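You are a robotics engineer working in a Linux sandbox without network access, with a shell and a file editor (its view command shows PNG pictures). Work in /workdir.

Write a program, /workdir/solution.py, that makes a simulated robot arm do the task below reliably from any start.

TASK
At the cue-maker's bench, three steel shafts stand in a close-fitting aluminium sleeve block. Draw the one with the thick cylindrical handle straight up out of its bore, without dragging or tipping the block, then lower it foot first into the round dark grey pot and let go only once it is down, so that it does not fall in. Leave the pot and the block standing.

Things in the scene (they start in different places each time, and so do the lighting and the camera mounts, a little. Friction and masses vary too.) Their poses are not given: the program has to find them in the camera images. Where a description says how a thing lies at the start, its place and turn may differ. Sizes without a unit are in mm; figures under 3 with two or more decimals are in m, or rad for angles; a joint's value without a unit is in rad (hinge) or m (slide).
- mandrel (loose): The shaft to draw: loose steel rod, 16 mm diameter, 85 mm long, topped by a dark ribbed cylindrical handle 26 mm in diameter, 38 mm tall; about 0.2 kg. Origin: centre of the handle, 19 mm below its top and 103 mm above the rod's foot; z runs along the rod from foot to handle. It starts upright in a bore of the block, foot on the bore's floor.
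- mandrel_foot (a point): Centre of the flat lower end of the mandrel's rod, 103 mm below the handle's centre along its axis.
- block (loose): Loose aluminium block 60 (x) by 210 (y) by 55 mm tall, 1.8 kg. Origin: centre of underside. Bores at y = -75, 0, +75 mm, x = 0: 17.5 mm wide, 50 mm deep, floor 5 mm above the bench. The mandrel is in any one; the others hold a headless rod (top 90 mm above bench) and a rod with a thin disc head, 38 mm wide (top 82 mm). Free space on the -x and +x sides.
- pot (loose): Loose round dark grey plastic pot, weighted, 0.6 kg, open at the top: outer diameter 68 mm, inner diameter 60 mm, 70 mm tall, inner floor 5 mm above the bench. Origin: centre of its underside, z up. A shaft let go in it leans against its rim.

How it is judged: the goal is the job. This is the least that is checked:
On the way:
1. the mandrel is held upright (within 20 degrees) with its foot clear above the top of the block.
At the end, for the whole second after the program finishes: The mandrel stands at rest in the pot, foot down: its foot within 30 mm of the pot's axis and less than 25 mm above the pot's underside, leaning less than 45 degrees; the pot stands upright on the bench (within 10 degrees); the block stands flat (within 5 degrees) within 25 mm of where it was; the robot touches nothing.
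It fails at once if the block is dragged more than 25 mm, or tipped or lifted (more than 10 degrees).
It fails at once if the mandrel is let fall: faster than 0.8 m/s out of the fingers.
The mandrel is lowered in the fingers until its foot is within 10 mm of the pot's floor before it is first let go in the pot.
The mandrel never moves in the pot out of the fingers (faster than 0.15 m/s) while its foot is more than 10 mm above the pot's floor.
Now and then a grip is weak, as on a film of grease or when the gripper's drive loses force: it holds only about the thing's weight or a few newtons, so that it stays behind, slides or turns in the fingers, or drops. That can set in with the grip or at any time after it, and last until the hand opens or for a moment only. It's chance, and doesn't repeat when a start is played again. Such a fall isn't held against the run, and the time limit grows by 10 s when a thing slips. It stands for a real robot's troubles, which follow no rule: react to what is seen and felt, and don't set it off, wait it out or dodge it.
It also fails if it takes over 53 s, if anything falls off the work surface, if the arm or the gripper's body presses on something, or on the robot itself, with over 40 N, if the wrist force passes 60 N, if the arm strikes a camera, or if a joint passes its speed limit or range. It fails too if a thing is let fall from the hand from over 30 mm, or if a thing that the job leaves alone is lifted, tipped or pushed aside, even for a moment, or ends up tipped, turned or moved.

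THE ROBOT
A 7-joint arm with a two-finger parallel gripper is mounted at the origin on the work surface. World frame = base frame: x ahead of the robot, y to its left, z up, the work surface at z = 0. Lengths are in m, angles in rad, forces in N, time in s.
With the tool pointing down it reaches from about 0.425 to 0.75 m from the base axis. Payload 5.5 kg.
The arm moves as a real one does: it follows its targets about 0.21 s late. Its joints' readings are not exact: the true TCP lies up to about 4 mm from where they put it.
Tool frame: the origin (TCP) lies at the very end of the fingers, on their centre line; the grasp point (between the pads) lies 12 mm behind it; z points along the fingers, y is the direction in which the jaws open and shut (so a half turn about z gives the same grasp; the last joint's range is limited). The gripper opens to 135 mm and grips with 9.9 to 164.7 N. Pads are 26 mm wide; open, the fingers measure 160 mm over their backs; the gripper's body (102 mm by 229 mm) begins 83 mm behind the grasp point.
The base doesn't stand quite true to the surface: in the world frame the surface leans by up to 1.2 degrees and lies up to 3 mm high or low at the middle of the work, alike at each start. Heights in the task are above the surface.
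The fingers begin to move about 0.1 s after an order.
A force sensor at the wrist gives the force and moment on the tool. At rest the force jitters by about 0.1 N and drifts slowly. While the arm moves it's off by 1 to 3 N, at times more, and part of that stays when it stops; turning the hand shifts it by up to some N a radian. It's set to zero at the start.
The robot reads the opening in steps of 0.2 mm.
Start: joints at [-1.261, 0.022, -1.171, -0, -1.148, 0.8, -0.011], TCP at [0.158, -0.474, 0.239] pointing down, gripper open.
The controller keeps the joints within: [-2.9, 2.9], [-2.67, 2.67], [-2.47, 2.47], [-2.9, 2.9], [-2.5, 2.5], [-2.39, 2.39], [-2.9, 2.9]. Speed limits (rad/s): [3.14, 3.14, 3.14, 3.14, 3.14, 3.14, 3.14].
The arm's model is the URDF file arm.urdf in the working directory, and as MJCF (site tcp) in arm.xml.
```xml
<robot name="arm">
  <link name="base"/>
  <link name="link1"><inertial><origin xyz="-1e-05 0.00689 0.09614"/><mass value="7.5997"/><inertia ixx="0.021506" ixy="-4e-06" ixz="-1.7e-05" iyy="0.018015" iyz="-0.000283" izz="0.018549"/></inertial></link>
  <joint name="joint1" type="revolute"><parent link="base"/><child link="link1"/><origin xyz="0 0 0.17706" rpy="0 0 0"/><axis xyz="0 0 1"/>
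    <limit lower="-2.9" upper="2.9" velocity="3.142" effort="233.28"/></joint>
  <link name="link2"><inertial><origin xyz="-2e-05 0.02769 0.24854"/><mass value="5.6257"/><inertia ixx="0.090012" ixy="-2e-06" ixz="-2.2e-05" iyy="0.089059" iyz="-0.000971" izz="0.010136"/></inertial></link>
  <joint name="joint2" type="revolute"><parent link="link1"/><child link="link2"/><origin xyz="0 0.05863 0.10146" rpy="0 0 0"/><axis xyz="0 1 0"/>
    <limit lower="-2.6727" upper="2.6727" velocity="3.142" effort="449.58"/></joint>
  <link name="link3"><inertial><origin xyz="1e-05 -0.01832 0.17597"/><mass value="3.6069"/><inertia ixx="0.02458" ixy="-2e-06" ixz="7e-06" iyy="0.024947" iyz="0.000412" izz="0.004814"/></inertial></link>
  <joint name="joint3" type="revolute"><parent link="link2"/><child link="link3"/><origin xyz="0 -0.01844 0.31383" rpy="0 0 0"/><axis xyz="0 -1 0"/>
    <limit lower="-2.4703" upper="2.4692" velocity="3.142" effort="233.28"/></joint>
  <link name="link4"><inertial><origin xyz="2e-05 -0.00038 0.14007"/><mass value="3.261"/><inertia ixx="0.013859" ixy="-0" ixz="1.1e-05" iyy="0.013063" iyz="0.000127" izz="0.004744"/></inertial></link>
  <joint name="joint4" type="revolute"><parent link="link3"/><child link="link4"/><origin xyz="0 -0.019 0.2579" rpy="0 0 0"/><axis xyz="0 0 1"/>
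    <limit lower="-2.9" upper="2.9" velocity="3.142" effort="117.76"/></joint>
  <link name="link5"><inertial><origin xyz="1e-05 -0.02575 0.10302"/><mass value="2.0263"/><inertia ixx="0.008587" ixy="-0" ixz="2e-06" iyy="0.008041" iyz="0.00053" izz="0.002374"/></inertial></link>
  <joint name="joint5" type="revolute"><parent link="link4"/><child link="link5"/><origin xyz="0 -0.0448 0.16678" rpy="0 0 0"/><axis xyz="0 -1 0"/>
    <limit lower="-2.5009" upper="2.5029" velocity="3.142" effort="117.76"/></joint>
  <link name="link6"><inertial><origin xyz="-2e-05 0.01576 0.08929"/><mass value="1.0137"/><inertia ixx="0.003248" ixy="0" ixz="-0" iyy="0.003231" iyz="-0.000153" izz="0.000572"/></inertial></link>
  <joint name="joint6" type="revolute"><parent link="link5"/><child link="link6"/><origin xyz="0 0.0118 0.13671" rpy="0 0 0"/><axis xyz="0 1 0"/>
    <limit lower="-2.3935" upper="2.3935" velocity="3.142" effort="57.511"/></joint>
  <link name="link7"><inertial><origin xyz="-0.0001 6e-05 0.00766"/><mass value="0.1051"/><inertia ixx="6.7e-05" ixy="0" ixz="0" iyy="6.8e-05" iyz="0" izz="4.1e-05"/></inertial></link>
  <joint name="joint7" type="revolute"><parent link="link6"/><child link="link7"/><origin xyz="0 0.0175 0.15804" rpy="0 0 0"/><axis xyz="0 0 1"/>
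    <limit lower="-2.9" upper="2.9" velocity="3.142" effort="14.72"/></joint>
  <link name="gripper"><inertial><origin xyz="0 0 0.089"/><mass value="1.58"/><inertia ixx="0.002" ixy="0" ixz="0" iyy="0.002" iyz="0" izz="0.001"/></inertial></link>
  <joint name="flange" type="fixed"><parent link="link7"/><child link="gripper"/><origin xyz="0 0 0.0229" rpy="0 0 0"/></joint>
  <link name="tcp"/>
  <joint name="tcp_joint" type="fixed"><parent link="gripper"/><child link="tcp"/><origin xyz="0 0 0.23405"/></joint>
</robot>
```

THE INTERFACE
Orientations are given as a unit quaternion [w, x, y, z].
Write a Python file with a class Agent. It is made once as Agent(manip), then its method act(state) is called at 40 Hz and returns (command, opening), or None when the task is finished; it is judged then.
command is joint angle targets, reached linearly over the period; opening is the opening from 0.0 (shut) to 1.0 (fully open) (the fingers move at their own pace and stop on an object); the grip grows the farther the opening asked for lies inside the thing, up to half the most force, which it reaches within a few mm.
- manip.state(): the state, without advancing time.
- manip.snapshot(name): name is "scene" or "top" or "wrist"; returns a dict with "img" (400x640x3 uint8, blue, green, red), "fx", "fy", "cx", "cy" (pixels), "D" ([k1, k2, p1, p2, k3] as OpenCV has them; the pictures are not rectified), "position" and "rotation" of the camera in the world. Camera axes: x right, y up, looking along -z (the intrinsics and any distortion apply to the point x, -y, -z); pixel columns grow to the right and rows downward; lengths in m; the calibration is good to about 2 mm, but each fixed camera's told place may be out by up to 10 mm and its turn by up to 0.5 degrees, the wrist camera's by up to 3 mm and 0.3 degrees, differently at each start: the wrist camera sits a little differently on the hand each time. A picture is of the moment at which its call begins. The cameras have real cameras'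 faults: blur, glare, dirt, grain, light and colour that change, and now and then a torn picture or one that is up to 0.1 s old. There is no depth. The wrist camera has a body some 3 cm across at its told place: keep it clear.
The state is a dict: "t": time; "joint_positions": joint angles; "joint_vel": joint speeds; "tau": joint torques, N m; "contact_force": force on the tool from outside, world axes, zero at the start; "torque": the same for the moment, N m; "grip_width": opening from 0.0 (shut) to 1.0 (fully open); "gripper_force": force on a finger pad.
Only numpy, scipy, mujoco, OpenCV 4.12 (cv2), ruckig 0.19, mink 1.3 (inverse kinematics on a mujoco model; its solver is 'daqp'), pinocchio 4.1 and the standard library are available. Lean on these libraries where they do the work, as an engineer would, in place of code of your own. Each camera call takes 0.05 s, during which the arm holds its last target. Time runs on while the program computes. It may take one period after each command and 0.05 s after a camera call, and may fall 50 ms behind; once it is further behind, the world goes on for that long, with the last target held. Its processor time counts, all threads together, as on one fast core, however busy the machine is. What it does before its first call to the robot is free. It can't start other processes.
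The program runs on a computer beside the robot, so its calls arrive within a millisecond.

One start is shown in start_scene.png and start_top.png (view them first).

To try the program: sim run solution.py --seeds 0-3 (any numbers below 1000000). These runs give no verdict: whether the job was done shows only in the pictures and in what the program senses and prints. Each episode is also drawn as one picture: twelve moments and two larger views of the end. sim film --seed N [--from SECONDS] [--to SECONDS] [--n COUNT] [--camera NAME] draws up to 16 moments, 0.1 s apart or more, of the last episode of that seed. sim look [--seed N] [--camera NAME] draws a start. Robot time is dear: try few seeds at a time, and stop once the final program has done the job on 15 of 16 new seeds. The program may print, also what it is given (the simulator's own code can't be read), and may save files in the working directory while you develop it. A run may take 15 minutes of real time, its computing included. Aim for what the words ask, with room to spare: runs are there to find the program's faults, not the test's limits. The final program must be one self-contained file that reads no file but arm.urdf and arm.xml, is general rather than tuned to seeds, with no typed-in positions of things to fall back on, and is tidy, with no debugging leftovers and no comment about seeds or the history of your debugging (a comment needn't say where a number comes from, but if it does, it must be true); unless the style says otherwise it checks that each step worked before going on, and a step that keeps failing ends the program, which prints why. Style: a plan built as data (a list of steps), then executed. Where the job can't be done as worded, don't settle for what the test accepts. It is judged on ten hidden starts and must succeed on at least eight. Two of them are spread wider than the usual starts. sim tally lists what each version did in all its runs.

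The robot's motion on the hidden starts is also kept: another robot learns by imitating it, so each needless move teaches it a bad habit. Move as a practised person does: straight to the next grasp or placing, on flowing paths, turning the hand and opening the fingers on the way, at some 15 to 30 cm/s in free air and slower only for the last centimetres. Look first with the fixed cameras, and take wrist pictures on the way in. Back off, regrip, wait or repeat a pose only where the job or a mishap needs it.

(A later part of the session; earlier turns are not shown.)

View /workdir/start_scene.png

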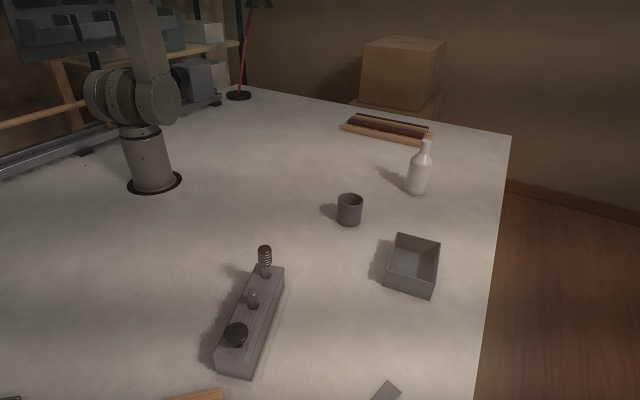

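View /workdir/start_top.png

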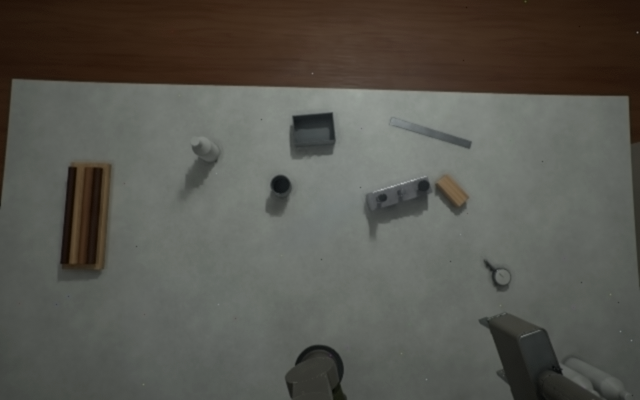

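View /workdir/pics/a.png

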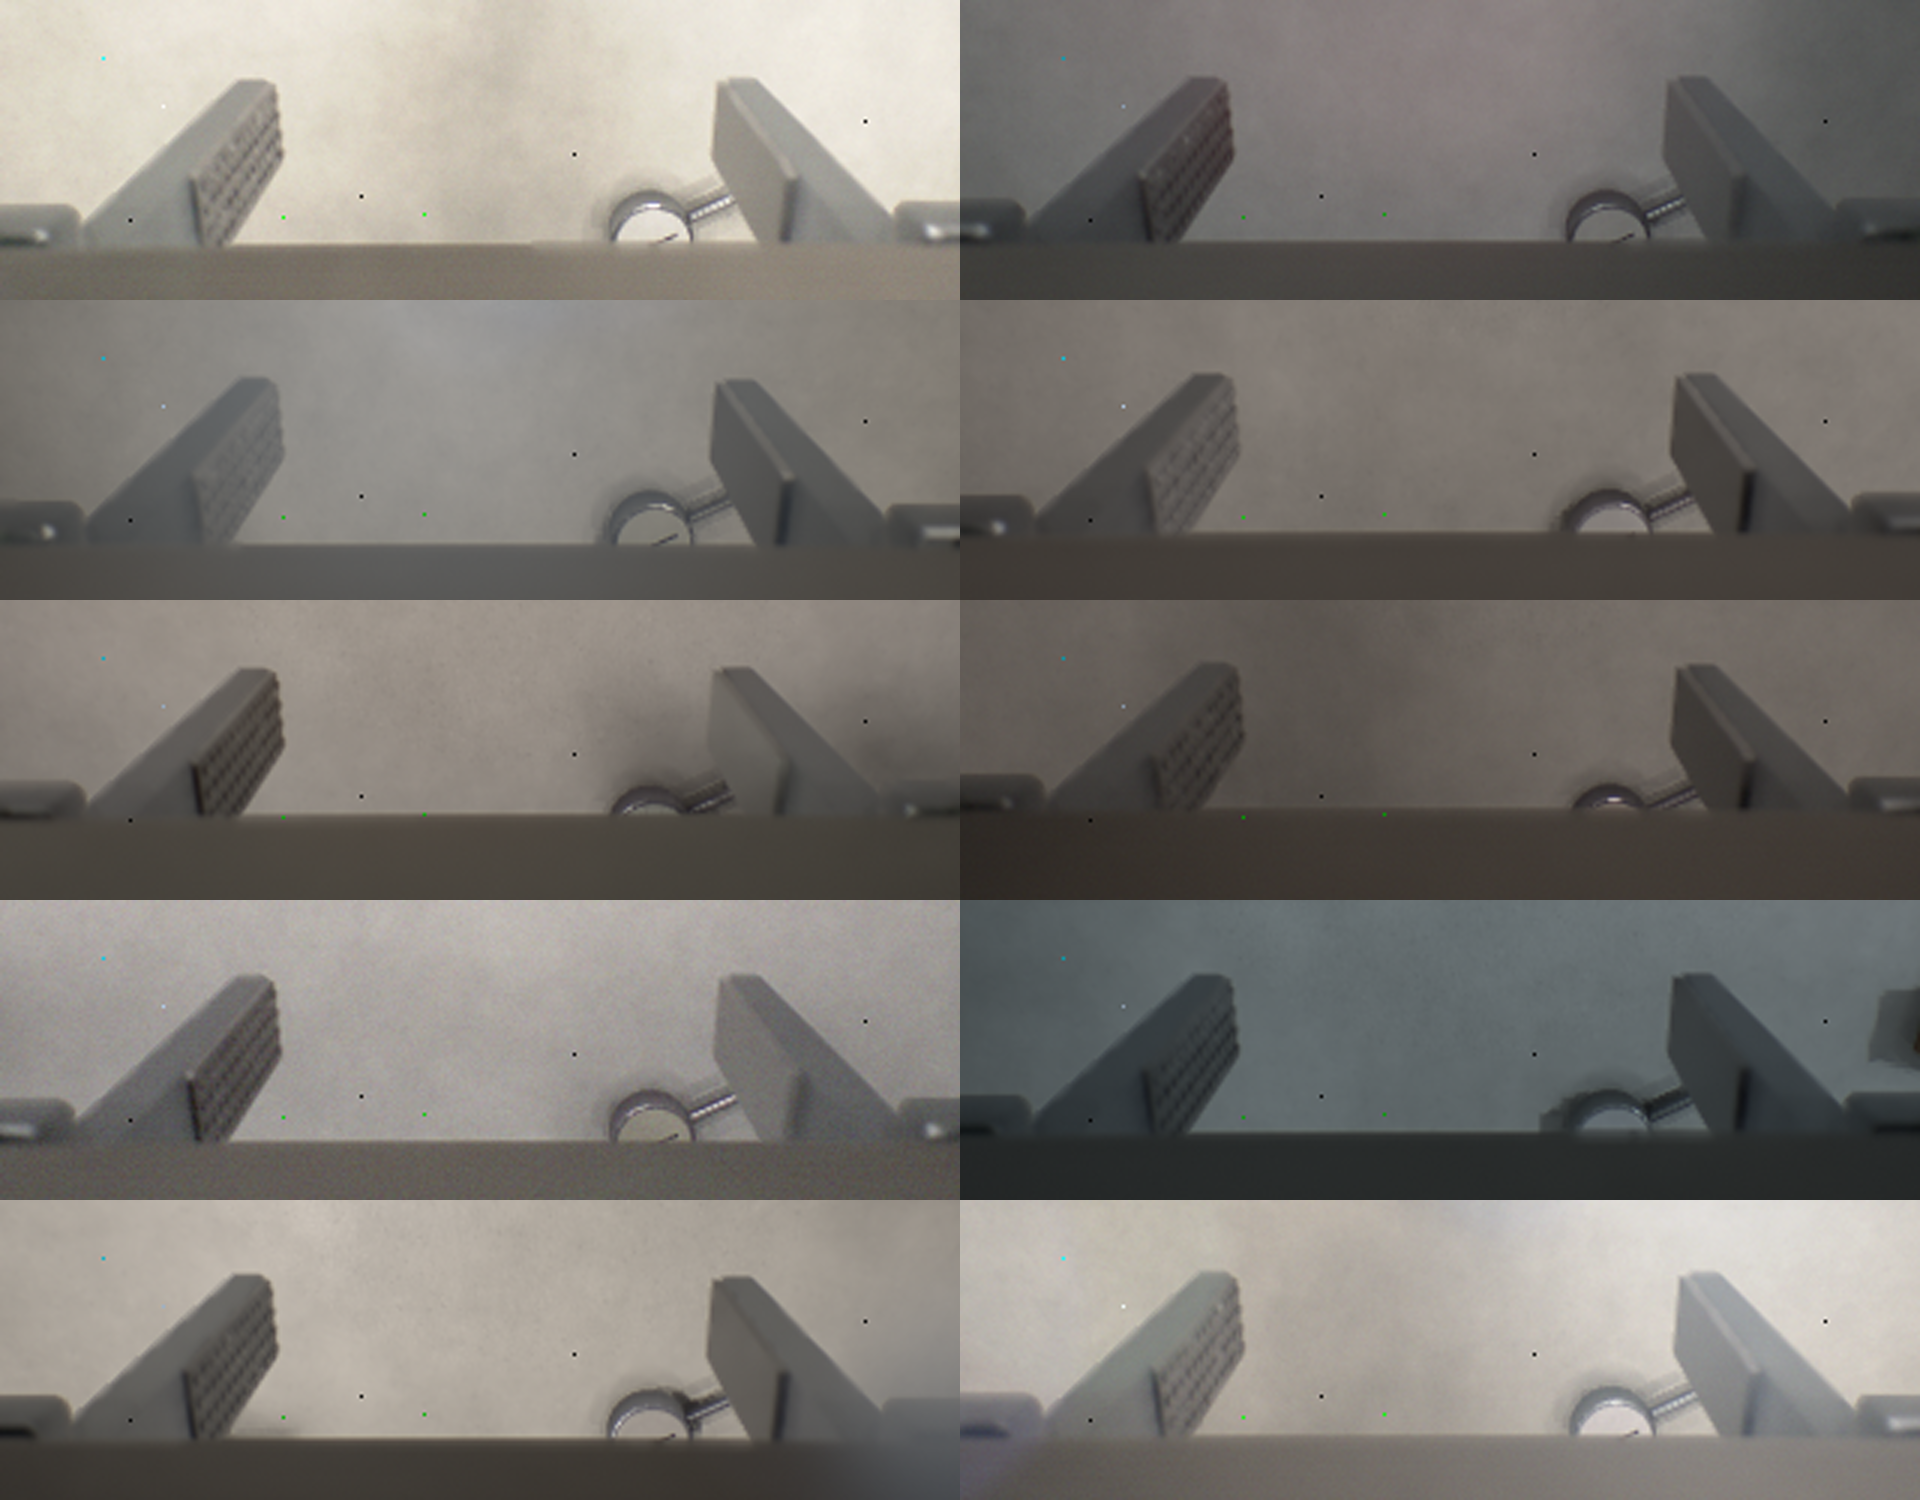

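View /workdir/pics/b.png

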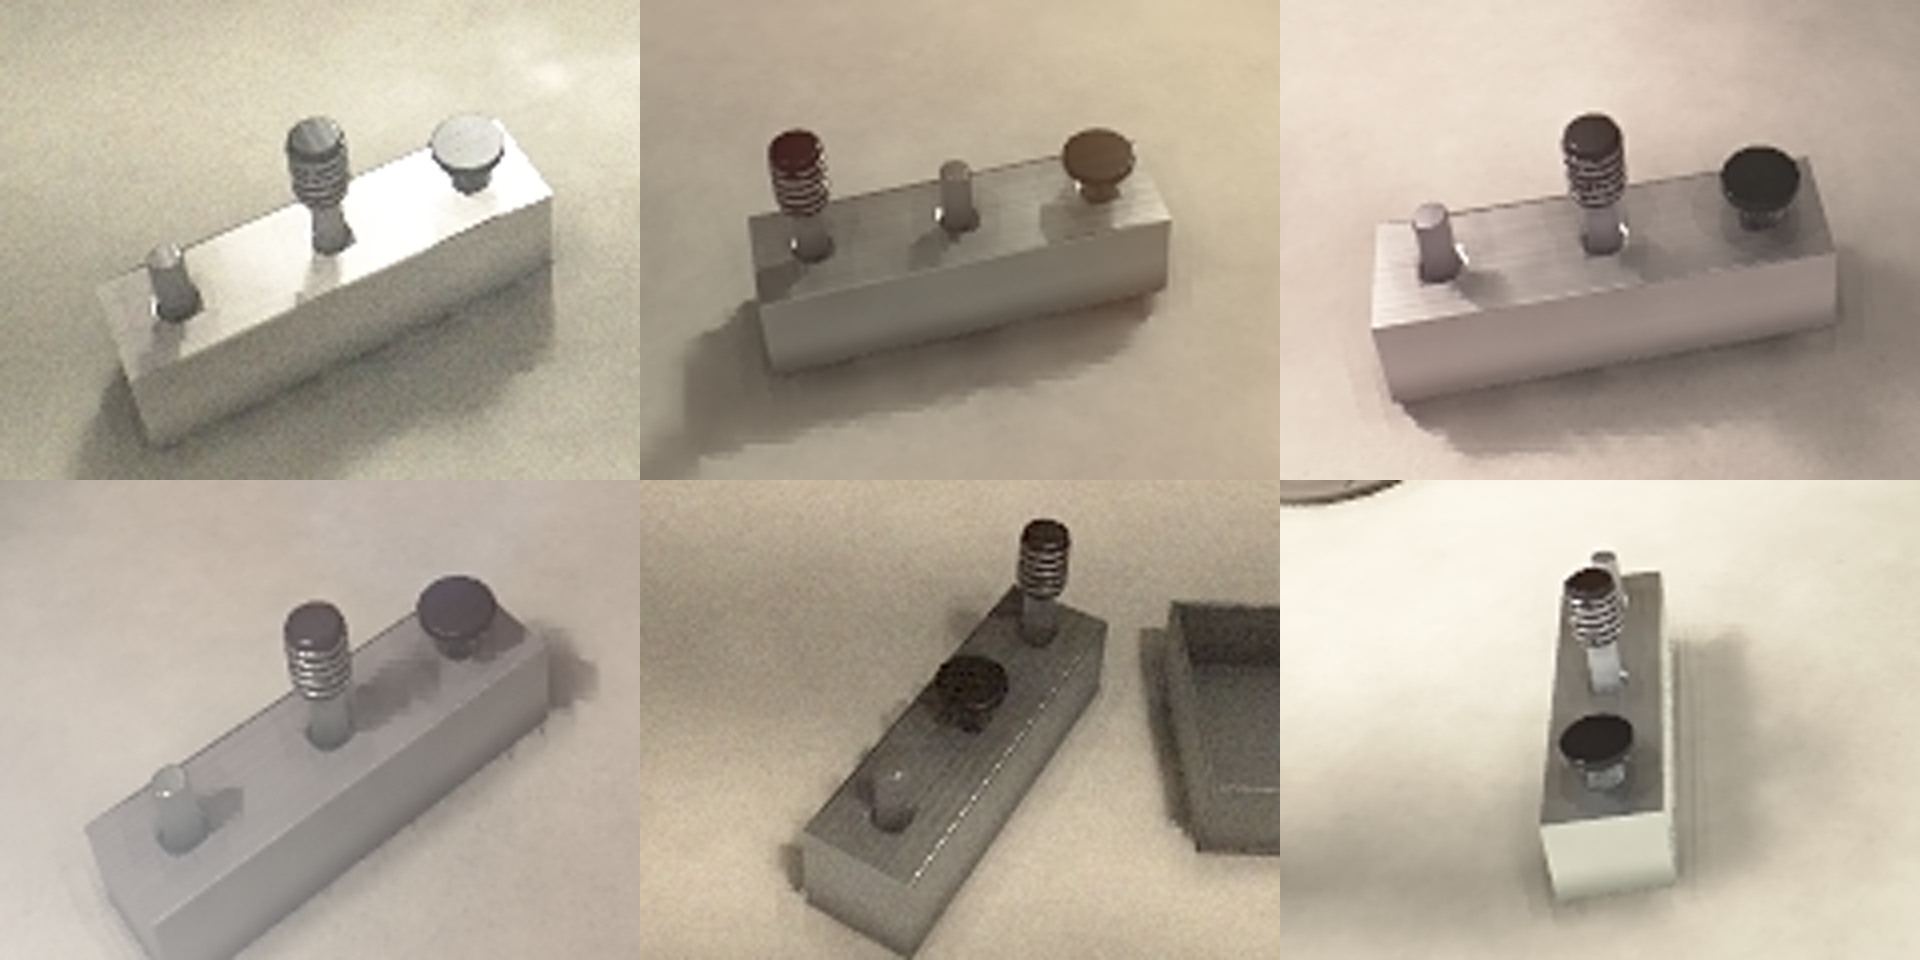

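```bash
cd /workdir; cat > vis.py <<'E'
import itertools
import cv2
import numpy as np
from scipy.spatial.transform import Rotation
cv2.setNumThreads(1)
UP = np.array([0.0, 0.0, 1.0])
HANDLE_R, HANDLE_HALF = 0.013, 0.019
ROD_R, FOOT = 0.008, 0.103
FLOOR = 0.005
BLOCK_HALF, BLOCK_H = np.array([0.030, 0.105]), 0.055
BORES = (-0.075, 0.0, 0.075)
DISC_R, DISC_TOP, PLAIN_TOP = 0.019, 0.082, 0.090
POT_R, POT_INNER_R, POT_H = 0.034, 0.030, 0.070
HANDLE_Z = FLOOR + FOOT

def unit(v):
    return v / np.linalg.norm(v)

def heading(a):
    return np.array([np.cos(a), np.sin(a), 0.0])

def line(a, b, n):
    s = (np.arange(n)[:, None] + 0.5) / n
    return np.hstack([a + s * (b - a), np.tile(unit(b - a), (n, 1))])

def arc(centre, e1, e2, radius, start, stop, n):
    a = start + (stop - start) * (np.arange(n)[:, None] + 0.5) / n
    return np.hstack([centre + radius * (np.cos(a) * e1 + np.sin(a) * e2), np.cos(a) * e2 - np.sin(a) * e1])

def ring(centre, radius, n):
    return arc(centre, np.eye(3)[0], np.eye(3)[1], radius, 0, 2 * np.pi, n)

def cylinder(eye, top, axis, radius, length, n, cap=True, base=True):
    sight = eye - top
    e1 = unit(sight - (sight @ axis) * axis)
    e2 = np.cross(axis, e1)
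    graze = np.arccos(min(radius / (sight @ e1), 0.9))
    bottom = top - length * axis
    parts = [line(top + d, bottom + d, n) for d in
             (radius * (np.cos(graze) * e1 + s * np.sin(graze) * e2) for s in (-1, 1))]
    if cap:
        parts.append(arc(top, e1, e2, radius, 0, 2 * np.pi, 3 * n))
    if base:
        parts.append(arc(bottom, e1, e2, radius, -graze, graze, n))
    return np.vstack(parts)

def block_corners(x, y, yaw):
    ex, ey = heading(yaw) * BLOCK_HALF[0], heading(yaw + np.pi / 2) * BLOCK_HALF[1]
    return np.array([x, y, 0]) + np.array([ex - ey, ex + ey, -ex + ey, -ex - ey])

def bore(pose, i):
    return np.array([pose[0], pose[1], 0]) + BORES[i] * heading(pose[2] + np.pi / 2)

def block_outline(eye, pose):
    c = block_corners(*pose[:3]); parts = []
    for i, n in enumerate((24, 8, 24, 8)):
        a, b = c[i], c[(i + 1) % 4]
        parts.append(line(a + BLOCK_H * UP, b + BLOCK_H * UP, n))
        if unit(np.cross(b - a, UP)) @ unit(eye - a) > 0.2:
            parts += [line(a, b, n // 2), line(a, a + BLOCK_H * UP, 3), line(b, b + BLOCK_H * UP, 3)]
    return np.vstack(parts)

def mandrel_outline(eye, centre, axis=UP, shown=0.034):
    return np.vstack([cylinder(eye, centre + HANDLE_HALF * axis, axis, HANDLE_R, 2 * HANDLE_HALF, 10),
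                      cylinder(eye, centre - HANDLE_HALF * axis, axis, ROD_R, shown, 4, cap=False)])

def rack_outline(eye, pose, order):
    m, d, p = (bore(pose, i) for i in order)
    return np.vstack([block_outline(eye, pose), mandrel_outline(eye, m + HANDLE_Z * UP),
                      ring(d + DISC_TOP * UP, DISC_R, 32),
                      cylinder(eye, p + PLAIN_TOP * UP, UP, ROD_R, PLAIN_TOP - BLOCK_H, 4)])

def pot_outline(eye, at):
    top = np.array([at[0], at[1], POT_H])
    return cylinder(eye, top, UP, POT_R, POT_H, 12)

def edge_field(grey, sigma=0.9):
    g = cv2.GaussianBlur(np.log(grey + 20), (0, 0), sigma)
    gx, gy = cv2.Sobel(g, cv2.CV_32F, 1, 0, scale=1 / 8), cv2.Sobel(g, cv2.CV_32F, 0, 1, scale=1 / 8)
    size = cv2.magnitude(gx, gy) + 1e-6
    k = 1 / (size * (size + 0.015 + 2 * np.median(size[::4, ::4])))
    return cv2.merge([(gx * gx - gy * gy) * k, 2 * gx * gy * k])

class View:
    def __init__(self, shot):
        self.grey = cv2.cvtColor(shot["img"], cv2.COLOR_BGR2GRAY).astype(np.float32)
        self.focal = np.array([shot["fx"], shot["fy"]]); self.centre = np.array([shot["cx"], shot["cy"]])
        self.k = shot["D"]
        self.eye = np.array(shot["position"], float)
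        self.axes = Rotation.from_quat(shot["rotation"], scalar_first=True).as_matrix() * [1, -1, -1]
        self.field = edge_field(self.grey)

    def project(self, points):
        p = (points - self.eye) @ self.axes
        xy = p[..., :2] / np.maximum(p[..., 2:], 1e-3)
        r2 = np.minimum((xy * xy).sum(-1, keepdims=True), 2.0)
        return xy * (1 + r2 * (self.k[0] + r2 * (self.k[1] + r2 * self.k[4]))) * self.focal + self.centre

    def fit(self, outline, guess, span, n=9, rounds=3):
        x, span = np.array(guess, float), np.array(span, float)
        grid = np.array(list(itertools.product(np.linspace(-1, 1, n), repeat=len(x))), np.float32)
        for _ in range(rounds):
            e = outline(self.eye, x)
            uv = self.project(e[:, :3])
            t = self.project(e[:, :3] + 1e-4 * e[:, 3:]) - uv
            a = 2 * np.arctan2(t[:, 1], t[:, 0])
            want = -np.stack([np.cos(a), np.sin(a)], 1).astype(np.float32)
            jac = []
            for d in np.diag(span):
                e2 = outline(self.eye, x + 1e-4 * d)
                jac.append((self.project(e2[:, :3]) - uv).ravel() * 1e4 if len(e2)==len(e) else 0*uv.ravel())
            at = (uv.ravel() + grid @ np.array(jac)).astype(np.float32).reshape(len(grid), -1, 2)
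            score = cv2.remap(self.field, at, None, cv2.INTER_LINEAR).reshape(len(grid), -1) @ want.ravel() / len(e)
            best = score.argmax()
            x += grid[best] * span
            span *= 2.5 / (n - 1)
        return x, float(score[best])

CELL = 0.004
GRID = np.stack(np.meshgrid(np.arange(0.15, 0.9, CELL), np.arange(-0.6, 0.6, CELL)), -1)

def plan_field(view, z):
    uv = view.project(np.dstack([GRID, np.full(GRID.shape[:2], z)])).astype(np.float32)
    return cv2.split(edge_field(cv2.remap(view.grey, uv, None, cv2.INTER_LINEAR, borderMode=cv2.BORDER_REPLICATE), 0.7))

def match(field, edges):
    half = int(np.abs(edges[:, :2]).max() / CELL) + 1
    ij = np.round(edges[:, :2] / CELL).astype(int) + half
    a = 2 * np.arctan2(edges[:, 4], edges[:, 3])
    total = 0
    for channel, want in zip(field, (-np.cos(a), -np.sin(a))):
        kernel = np.zeros((2 * half + 1,) * 2, np.float32)
        np.add.at(kernel, (ij[:, 1], ij[:, 0]), want / len(edges))
        total = total + cv2.filter2D(channel, -1, kernel, borderType=cv2.BORDER_CONSTANT)
    return total

def peaks(score, count):
    top = np.argwhere(score == cv2.dilate(score, np.ones((11, 11), np.uint8)))
    return [tuple(p) for p in top[np.argsort(-score[tuple(top.T)])[:count]]]

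def block_candidates(view):
    faces = plan_field(view, BLOCK_H)
    heads = cv2.dilate(np.maximum(match(plan_field(view, DISC_TOP), ring(np.zeros(3), DISC_R, 48)),
                       match(plan_field(view, HANDLE_Z + HANDLE_HALF), ring(np.zeros(3), HANDLE_R, 48))), np.ones((3,3),np.uint8))
    yaws = np.radians(np.arange(0, 180, 4)); maps = []
    for yaw in yaws:
        c = block_corners(0, 0, yaw)
        s = match(faces, np.vstack([line(c[i], c[(i + 1) % 4], n) for i, n in enumerate((70, 20, 70, 20))]))
        for i in range(3):
            shift = -np.round(bore((0, 0, yaw), i)[:2] / CELL).astype(int)
            s += 0.3 * np.roll(heads, shift, (1, 0))
        maps.append(s)
    maps = np.array(maps); best = maps.max(0)
    return [(np.append(GRID[p], yaws[maps[:, p[0], p[1]].argmax()]), best[p]) for p in peaks(best, 3)]

def pot_candidates(view):
    s = match(plan_field(view, POT_H), ring(np.zeros(3), (POT_R+POT_INNER_R)/2, 64))
    return [(GRID[p], s[p]) for p in peaks(s, 6)]
E
cat > t1.py <<'E'
import pickle,time,sys
from vis import *
np.set_printoptions(precision=3,suppress=True,linewidth=200)
def draw(im,v,e,col=(0,255,0),S=3):
    for p in v.project(e[:,:3]): cv2.circle(im,tuple(np.round((p+.5)*S-.5).astype(int)),1,col,-1)
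def crop(im,v,P,S=3,w=60,h=50):
    u=(v.project(P)*S).astype(int); return cv2.getRectSubPix(im,(2*w*S,2*h*S),(float(u[0]),float(u[1])))
out=[]
for s in range(20):
    d=pickle.load(open(f'data/s{s}.pkl','rb'))
    t0=time.process_time()
    top,sc=View(d['top'][0]),View(d['scene'][0])
    C=block_candidates(top);t1=time.process_time()
    res=[]
    for c,s0 in C:
        a,sa=top.fit(block_outline,c,(.008,.008,.07),7,2)
        b,sb=sc.fit(block_outline,a,(.03,.03,.05),13,2)
        res.append((sa+sb,a,b,s0))
    res.sort(key=lambda r:-r[0]);_,a,b,_=res[0]
    O=[]
    for o in itertools.permutations(range(3)):
        f=lambda e,x:rack_outline(e,x,o)
        r=[v.fit(f,x,(.002,.002,.02),5,1) for v,x in((top,a),(sc,b))]
        O.append((r[0][1]+r[1][1],o,r))
    O.sort(key=lambda r:-r[0]);t2=time.process_time()
    P=[]
    for c,s0 in pot_candidates(top):
        pa,sa=top.fit(pot_outline,c,(.006,.006),7,2)
        pb,sb=sc.fit(pot_outline,pa+(b-a)[:2],(.02,.02),15,2)
        P.append((sa+sb,pa,pb,sa,sb))
    P.sort(key=lambda r:-r[0])
    print(s,np.array([t1-t0,t2-t1,time.process_time()-t2]),a,(b-a)*1000,np.array([r[0] for r in res]),np.array([r[3] for r in res]),O[0][1],np.array([o[0] for o in O[:2]]),'pot',P[0][1],(P[0][2]-P[0][1])*1000,np.array([p[0] for p in P[:2]]))
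    row=[]
    for k,(v,n) in enumerate(((top,'top'),(sc,'scene'))):
        im=cv2.resize(d[n][0]['img'],None,fx=3,fy=3,interpolation=cv2.INTER_CUBIC)
        x=O[0][2][k][0];draw(im,v,rack_outline(v.eye,x,O[0][1]));draw(im,v,pot_outline(v.eye,P[0][1+k]))
        row+=[crop(im,v,np.array([*x[:2],.06]),w=40+20*k,h=45),crop(im,v,np.array([*P[0][1+k],.035]),w=22,h=45)]
    out.append(np.hstack(row))
cv2.imwrite('pics/a.png',np.vstack([np.hstack(out[i*2:i*2+2]) for i in range(5)]))
cv2.imwrite('pics/b.png',np.vstack([np.hstack(out[i*2:i*2+2]) for i in range(5,10)]))
E
OMP_NUM_THREADS=1 python3 t1.py
```

View /workdir/pics/a.png

```text
0 [0.76  0.16  0.055] [ 0.561 -0.236  2.593] [-13.958   2.083  19.792] [1.052 0.784 0.608] [1.207 0.716 0.763] (1, 0, 2) [1.048 0.909] pot [0.584 0.363] [-18.346  23.614] [1.332 0.737]
1 [0.695 0.149 0.054] [ 0.601 -0.075  3.048] [  6.042 -18.125  18.403] [0.964 0.608 0.394] [1.03  0.639 0.659] (0, 1, 2) [1.086 0.892] pot [0.379 0.221] [  9.919 -14.758] [1.531 0.736]
2 [0.648 0.16  0.057] [ 0.61  -0.146  2.337] [-8.958 -2.083 15.278] [0.751 0.522 0.454] [0.936 0.672 0.655] (2, 0, 1) [0.883 0.666] pot [0.529 0.251] [-17.53    8.835] [1.54  0.907]
3 [0.665 0.147 0.05 ] [ 0.437 -0.164  2.015] [  2.917   3.958 -48.264] [0.921 0.592 0.502] [1.09  0.778 0.763] (0, 1, 2) [0.913 0.761] pot [0.645 0.227] [-5.655  6.305] [1.484 0.889]
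4 [0.668 0.142 0.052] [ 0.586 -0.216  2.257] [-1.042  2.083 39.583] [0.937 0.566 0.415] [1.028 0.637 0.675] (1, 0, 2) [1.148 0.948] pot [0.5  0.31] [-9.103 15.859] [1.505 0.733]
5 [0.653 0.13  0.051] [ 0.546 -0.199  1.736] [ 2.917 -6.042 19.792] [0.971 0.498 0.477] [1.125 0.577 0.597] (0, 2, 1) [1.062 0.868] pot [0.643 0.151] [-1.777 -4.715] [1.474 0.864]
6 [0.626 0.139 0.05 ] [ 0.531 -0.169  2.773] [-3.125  0.    60.417] [0.711 0.554 0.4  ] [1.035 0.681 0.64 ] (2, 0, 1) [0.961 0.803] pot [0.506 0.335] [-0.268 16.122] [1.469 0.742]
7 [0.694 0.145 0.055] [ 0.598 -0.196  1.988] [-7.083  7.917 10.069] [1.134 0.784 0.686] [1.101 1.01  0.641] (1, 2, 0) [1.195 0.987] pot [0.406 0.289] [-6.573 18.835] [1.576 0.689]
8 [0.419 0.101 0.03 ] [ 0.435 -0.145  0.708] [ 13.958 -11.042   0.347] [1.214 0.751 0.739] [1.101 0.689 0.677] (1, 0, 2) [0.946 0.772] pot [0.536 0.184] [ 8.244 -6.348] [1.621 0.78 ]
9 [0.369 0.065 0.033] [ 0.491 -0.071  1.2  ] [-21.042   2.083  14.583] [0.845 0.616 0.599] [1.067 0.602 0.702] (0, 2, 1) [1.047 0.825] pot [0.532 0.221] [-23.389   8.818] [1.514 1.008]
10 [0.477 0.113 0.035] [ 0.518 -0.279  0.405] [3.125 3.958 6.25 ] [1.226 0.796 0.597] [1.26  0.924 0.743] (2, 0, 1) [1.198 0.977] pot [0.519 0.135] [-0.242 13.04 ] [1.598 0.768]
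11 [0.444 0.096 0.036] [ 0.482 -0.246  0.549] [  7.083 -10.      8.333] [0.891 0.585 0.578] [0.942 0.549 0.544] (0, 2, 1) [0.994 0.854] pot [0.465 0.306] [ 2.389 -8.163] [1.499 0.641]
12 [0.412 0.078 0.038] [ 0.449 -0.195  1.177] [  7.083 -11.042 -18.75 ] [1.085 0.639 0.483] [1.106 0.757 0.67 ] (1, 0, 2) [1.075 0.905] pot [0.401 0.313] [  5.553 -18.593] [1.589 0.788]
13 [0.398 0.08  0.027] [ 0.591 -0.104  0.14 ] [-15.     -6.875  22.917] [0.909 0.672 0.501] [1.076 0.851 0.642] (1, 0, 2) [1.    0.807] pot [0.58  0.175] [-15.51   -3.508] [1.515 0.89 ]
14 [0.37  0.134 0.034] [ 0.677 -0.111 -0.014] [ -1.042   1.042 -36.806] [0.997 0.603 0.552] [1.063 0.651 0.732] (2, 1, 0) [1.054 0.921] pot [0.473 0.276] [-10.634  10.634] [1.466 0.688]
15 [0.562 0.094 0.027] [ 0.494 -0.163  0.642] [  1.042  -3.958 -13.542] [1.367 1.118 0.821] [1.103 0.79  0.657] (1, 0, 2) [1.187 0.982] pot [0.403 0.189] [ 0.021 -2.428] [1.663 0.887]
16 [0.354 0.075 0.026] [ 0.61  -0.266  2.769] [12.917  8.958  8.681] [1.076 0.612 0.37 ] [1.046 0.829 0.624] (1, 0, 2) [1.102 0.93 ] pot [0.609 0.23 ] [ 8.223 13.652] [1.529 0.779]
17 [0.572 0.127 0.049] [ 0.496 -0.15   0.917] [ 11.042 -11.042   8.333] [0.96  0.782 0.44 ] [1.135 0.763 0.609] (0, 2, 1) [1.09  0.861] pot [0.561 0.103] [ 9.205 -1.45 ] [1.6   1.021]
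18 [0.65  0.14  0.053] [ 0.508 -0.046  1.928] [  7.083  -2.917 -53.472] [0.875 0.607 0.483] [1.053 0.662 0.724] (1, 2, 0) [1.114 0.891] pot [0.615 0.233] [ 4.226 -0.06 ] [1.505 0.702]
19 [0.66  0.129 0.051] [ 0.618 -0.104  0.814] [-13.958  -2.083 -31.944] [1.115 0.765 0.646] [1.213 0.774 0.753] (1, 0, 2) [1.158 0.934] pot [0.547 0.314] [-19.162   4.141] [1.638 0.992]
```

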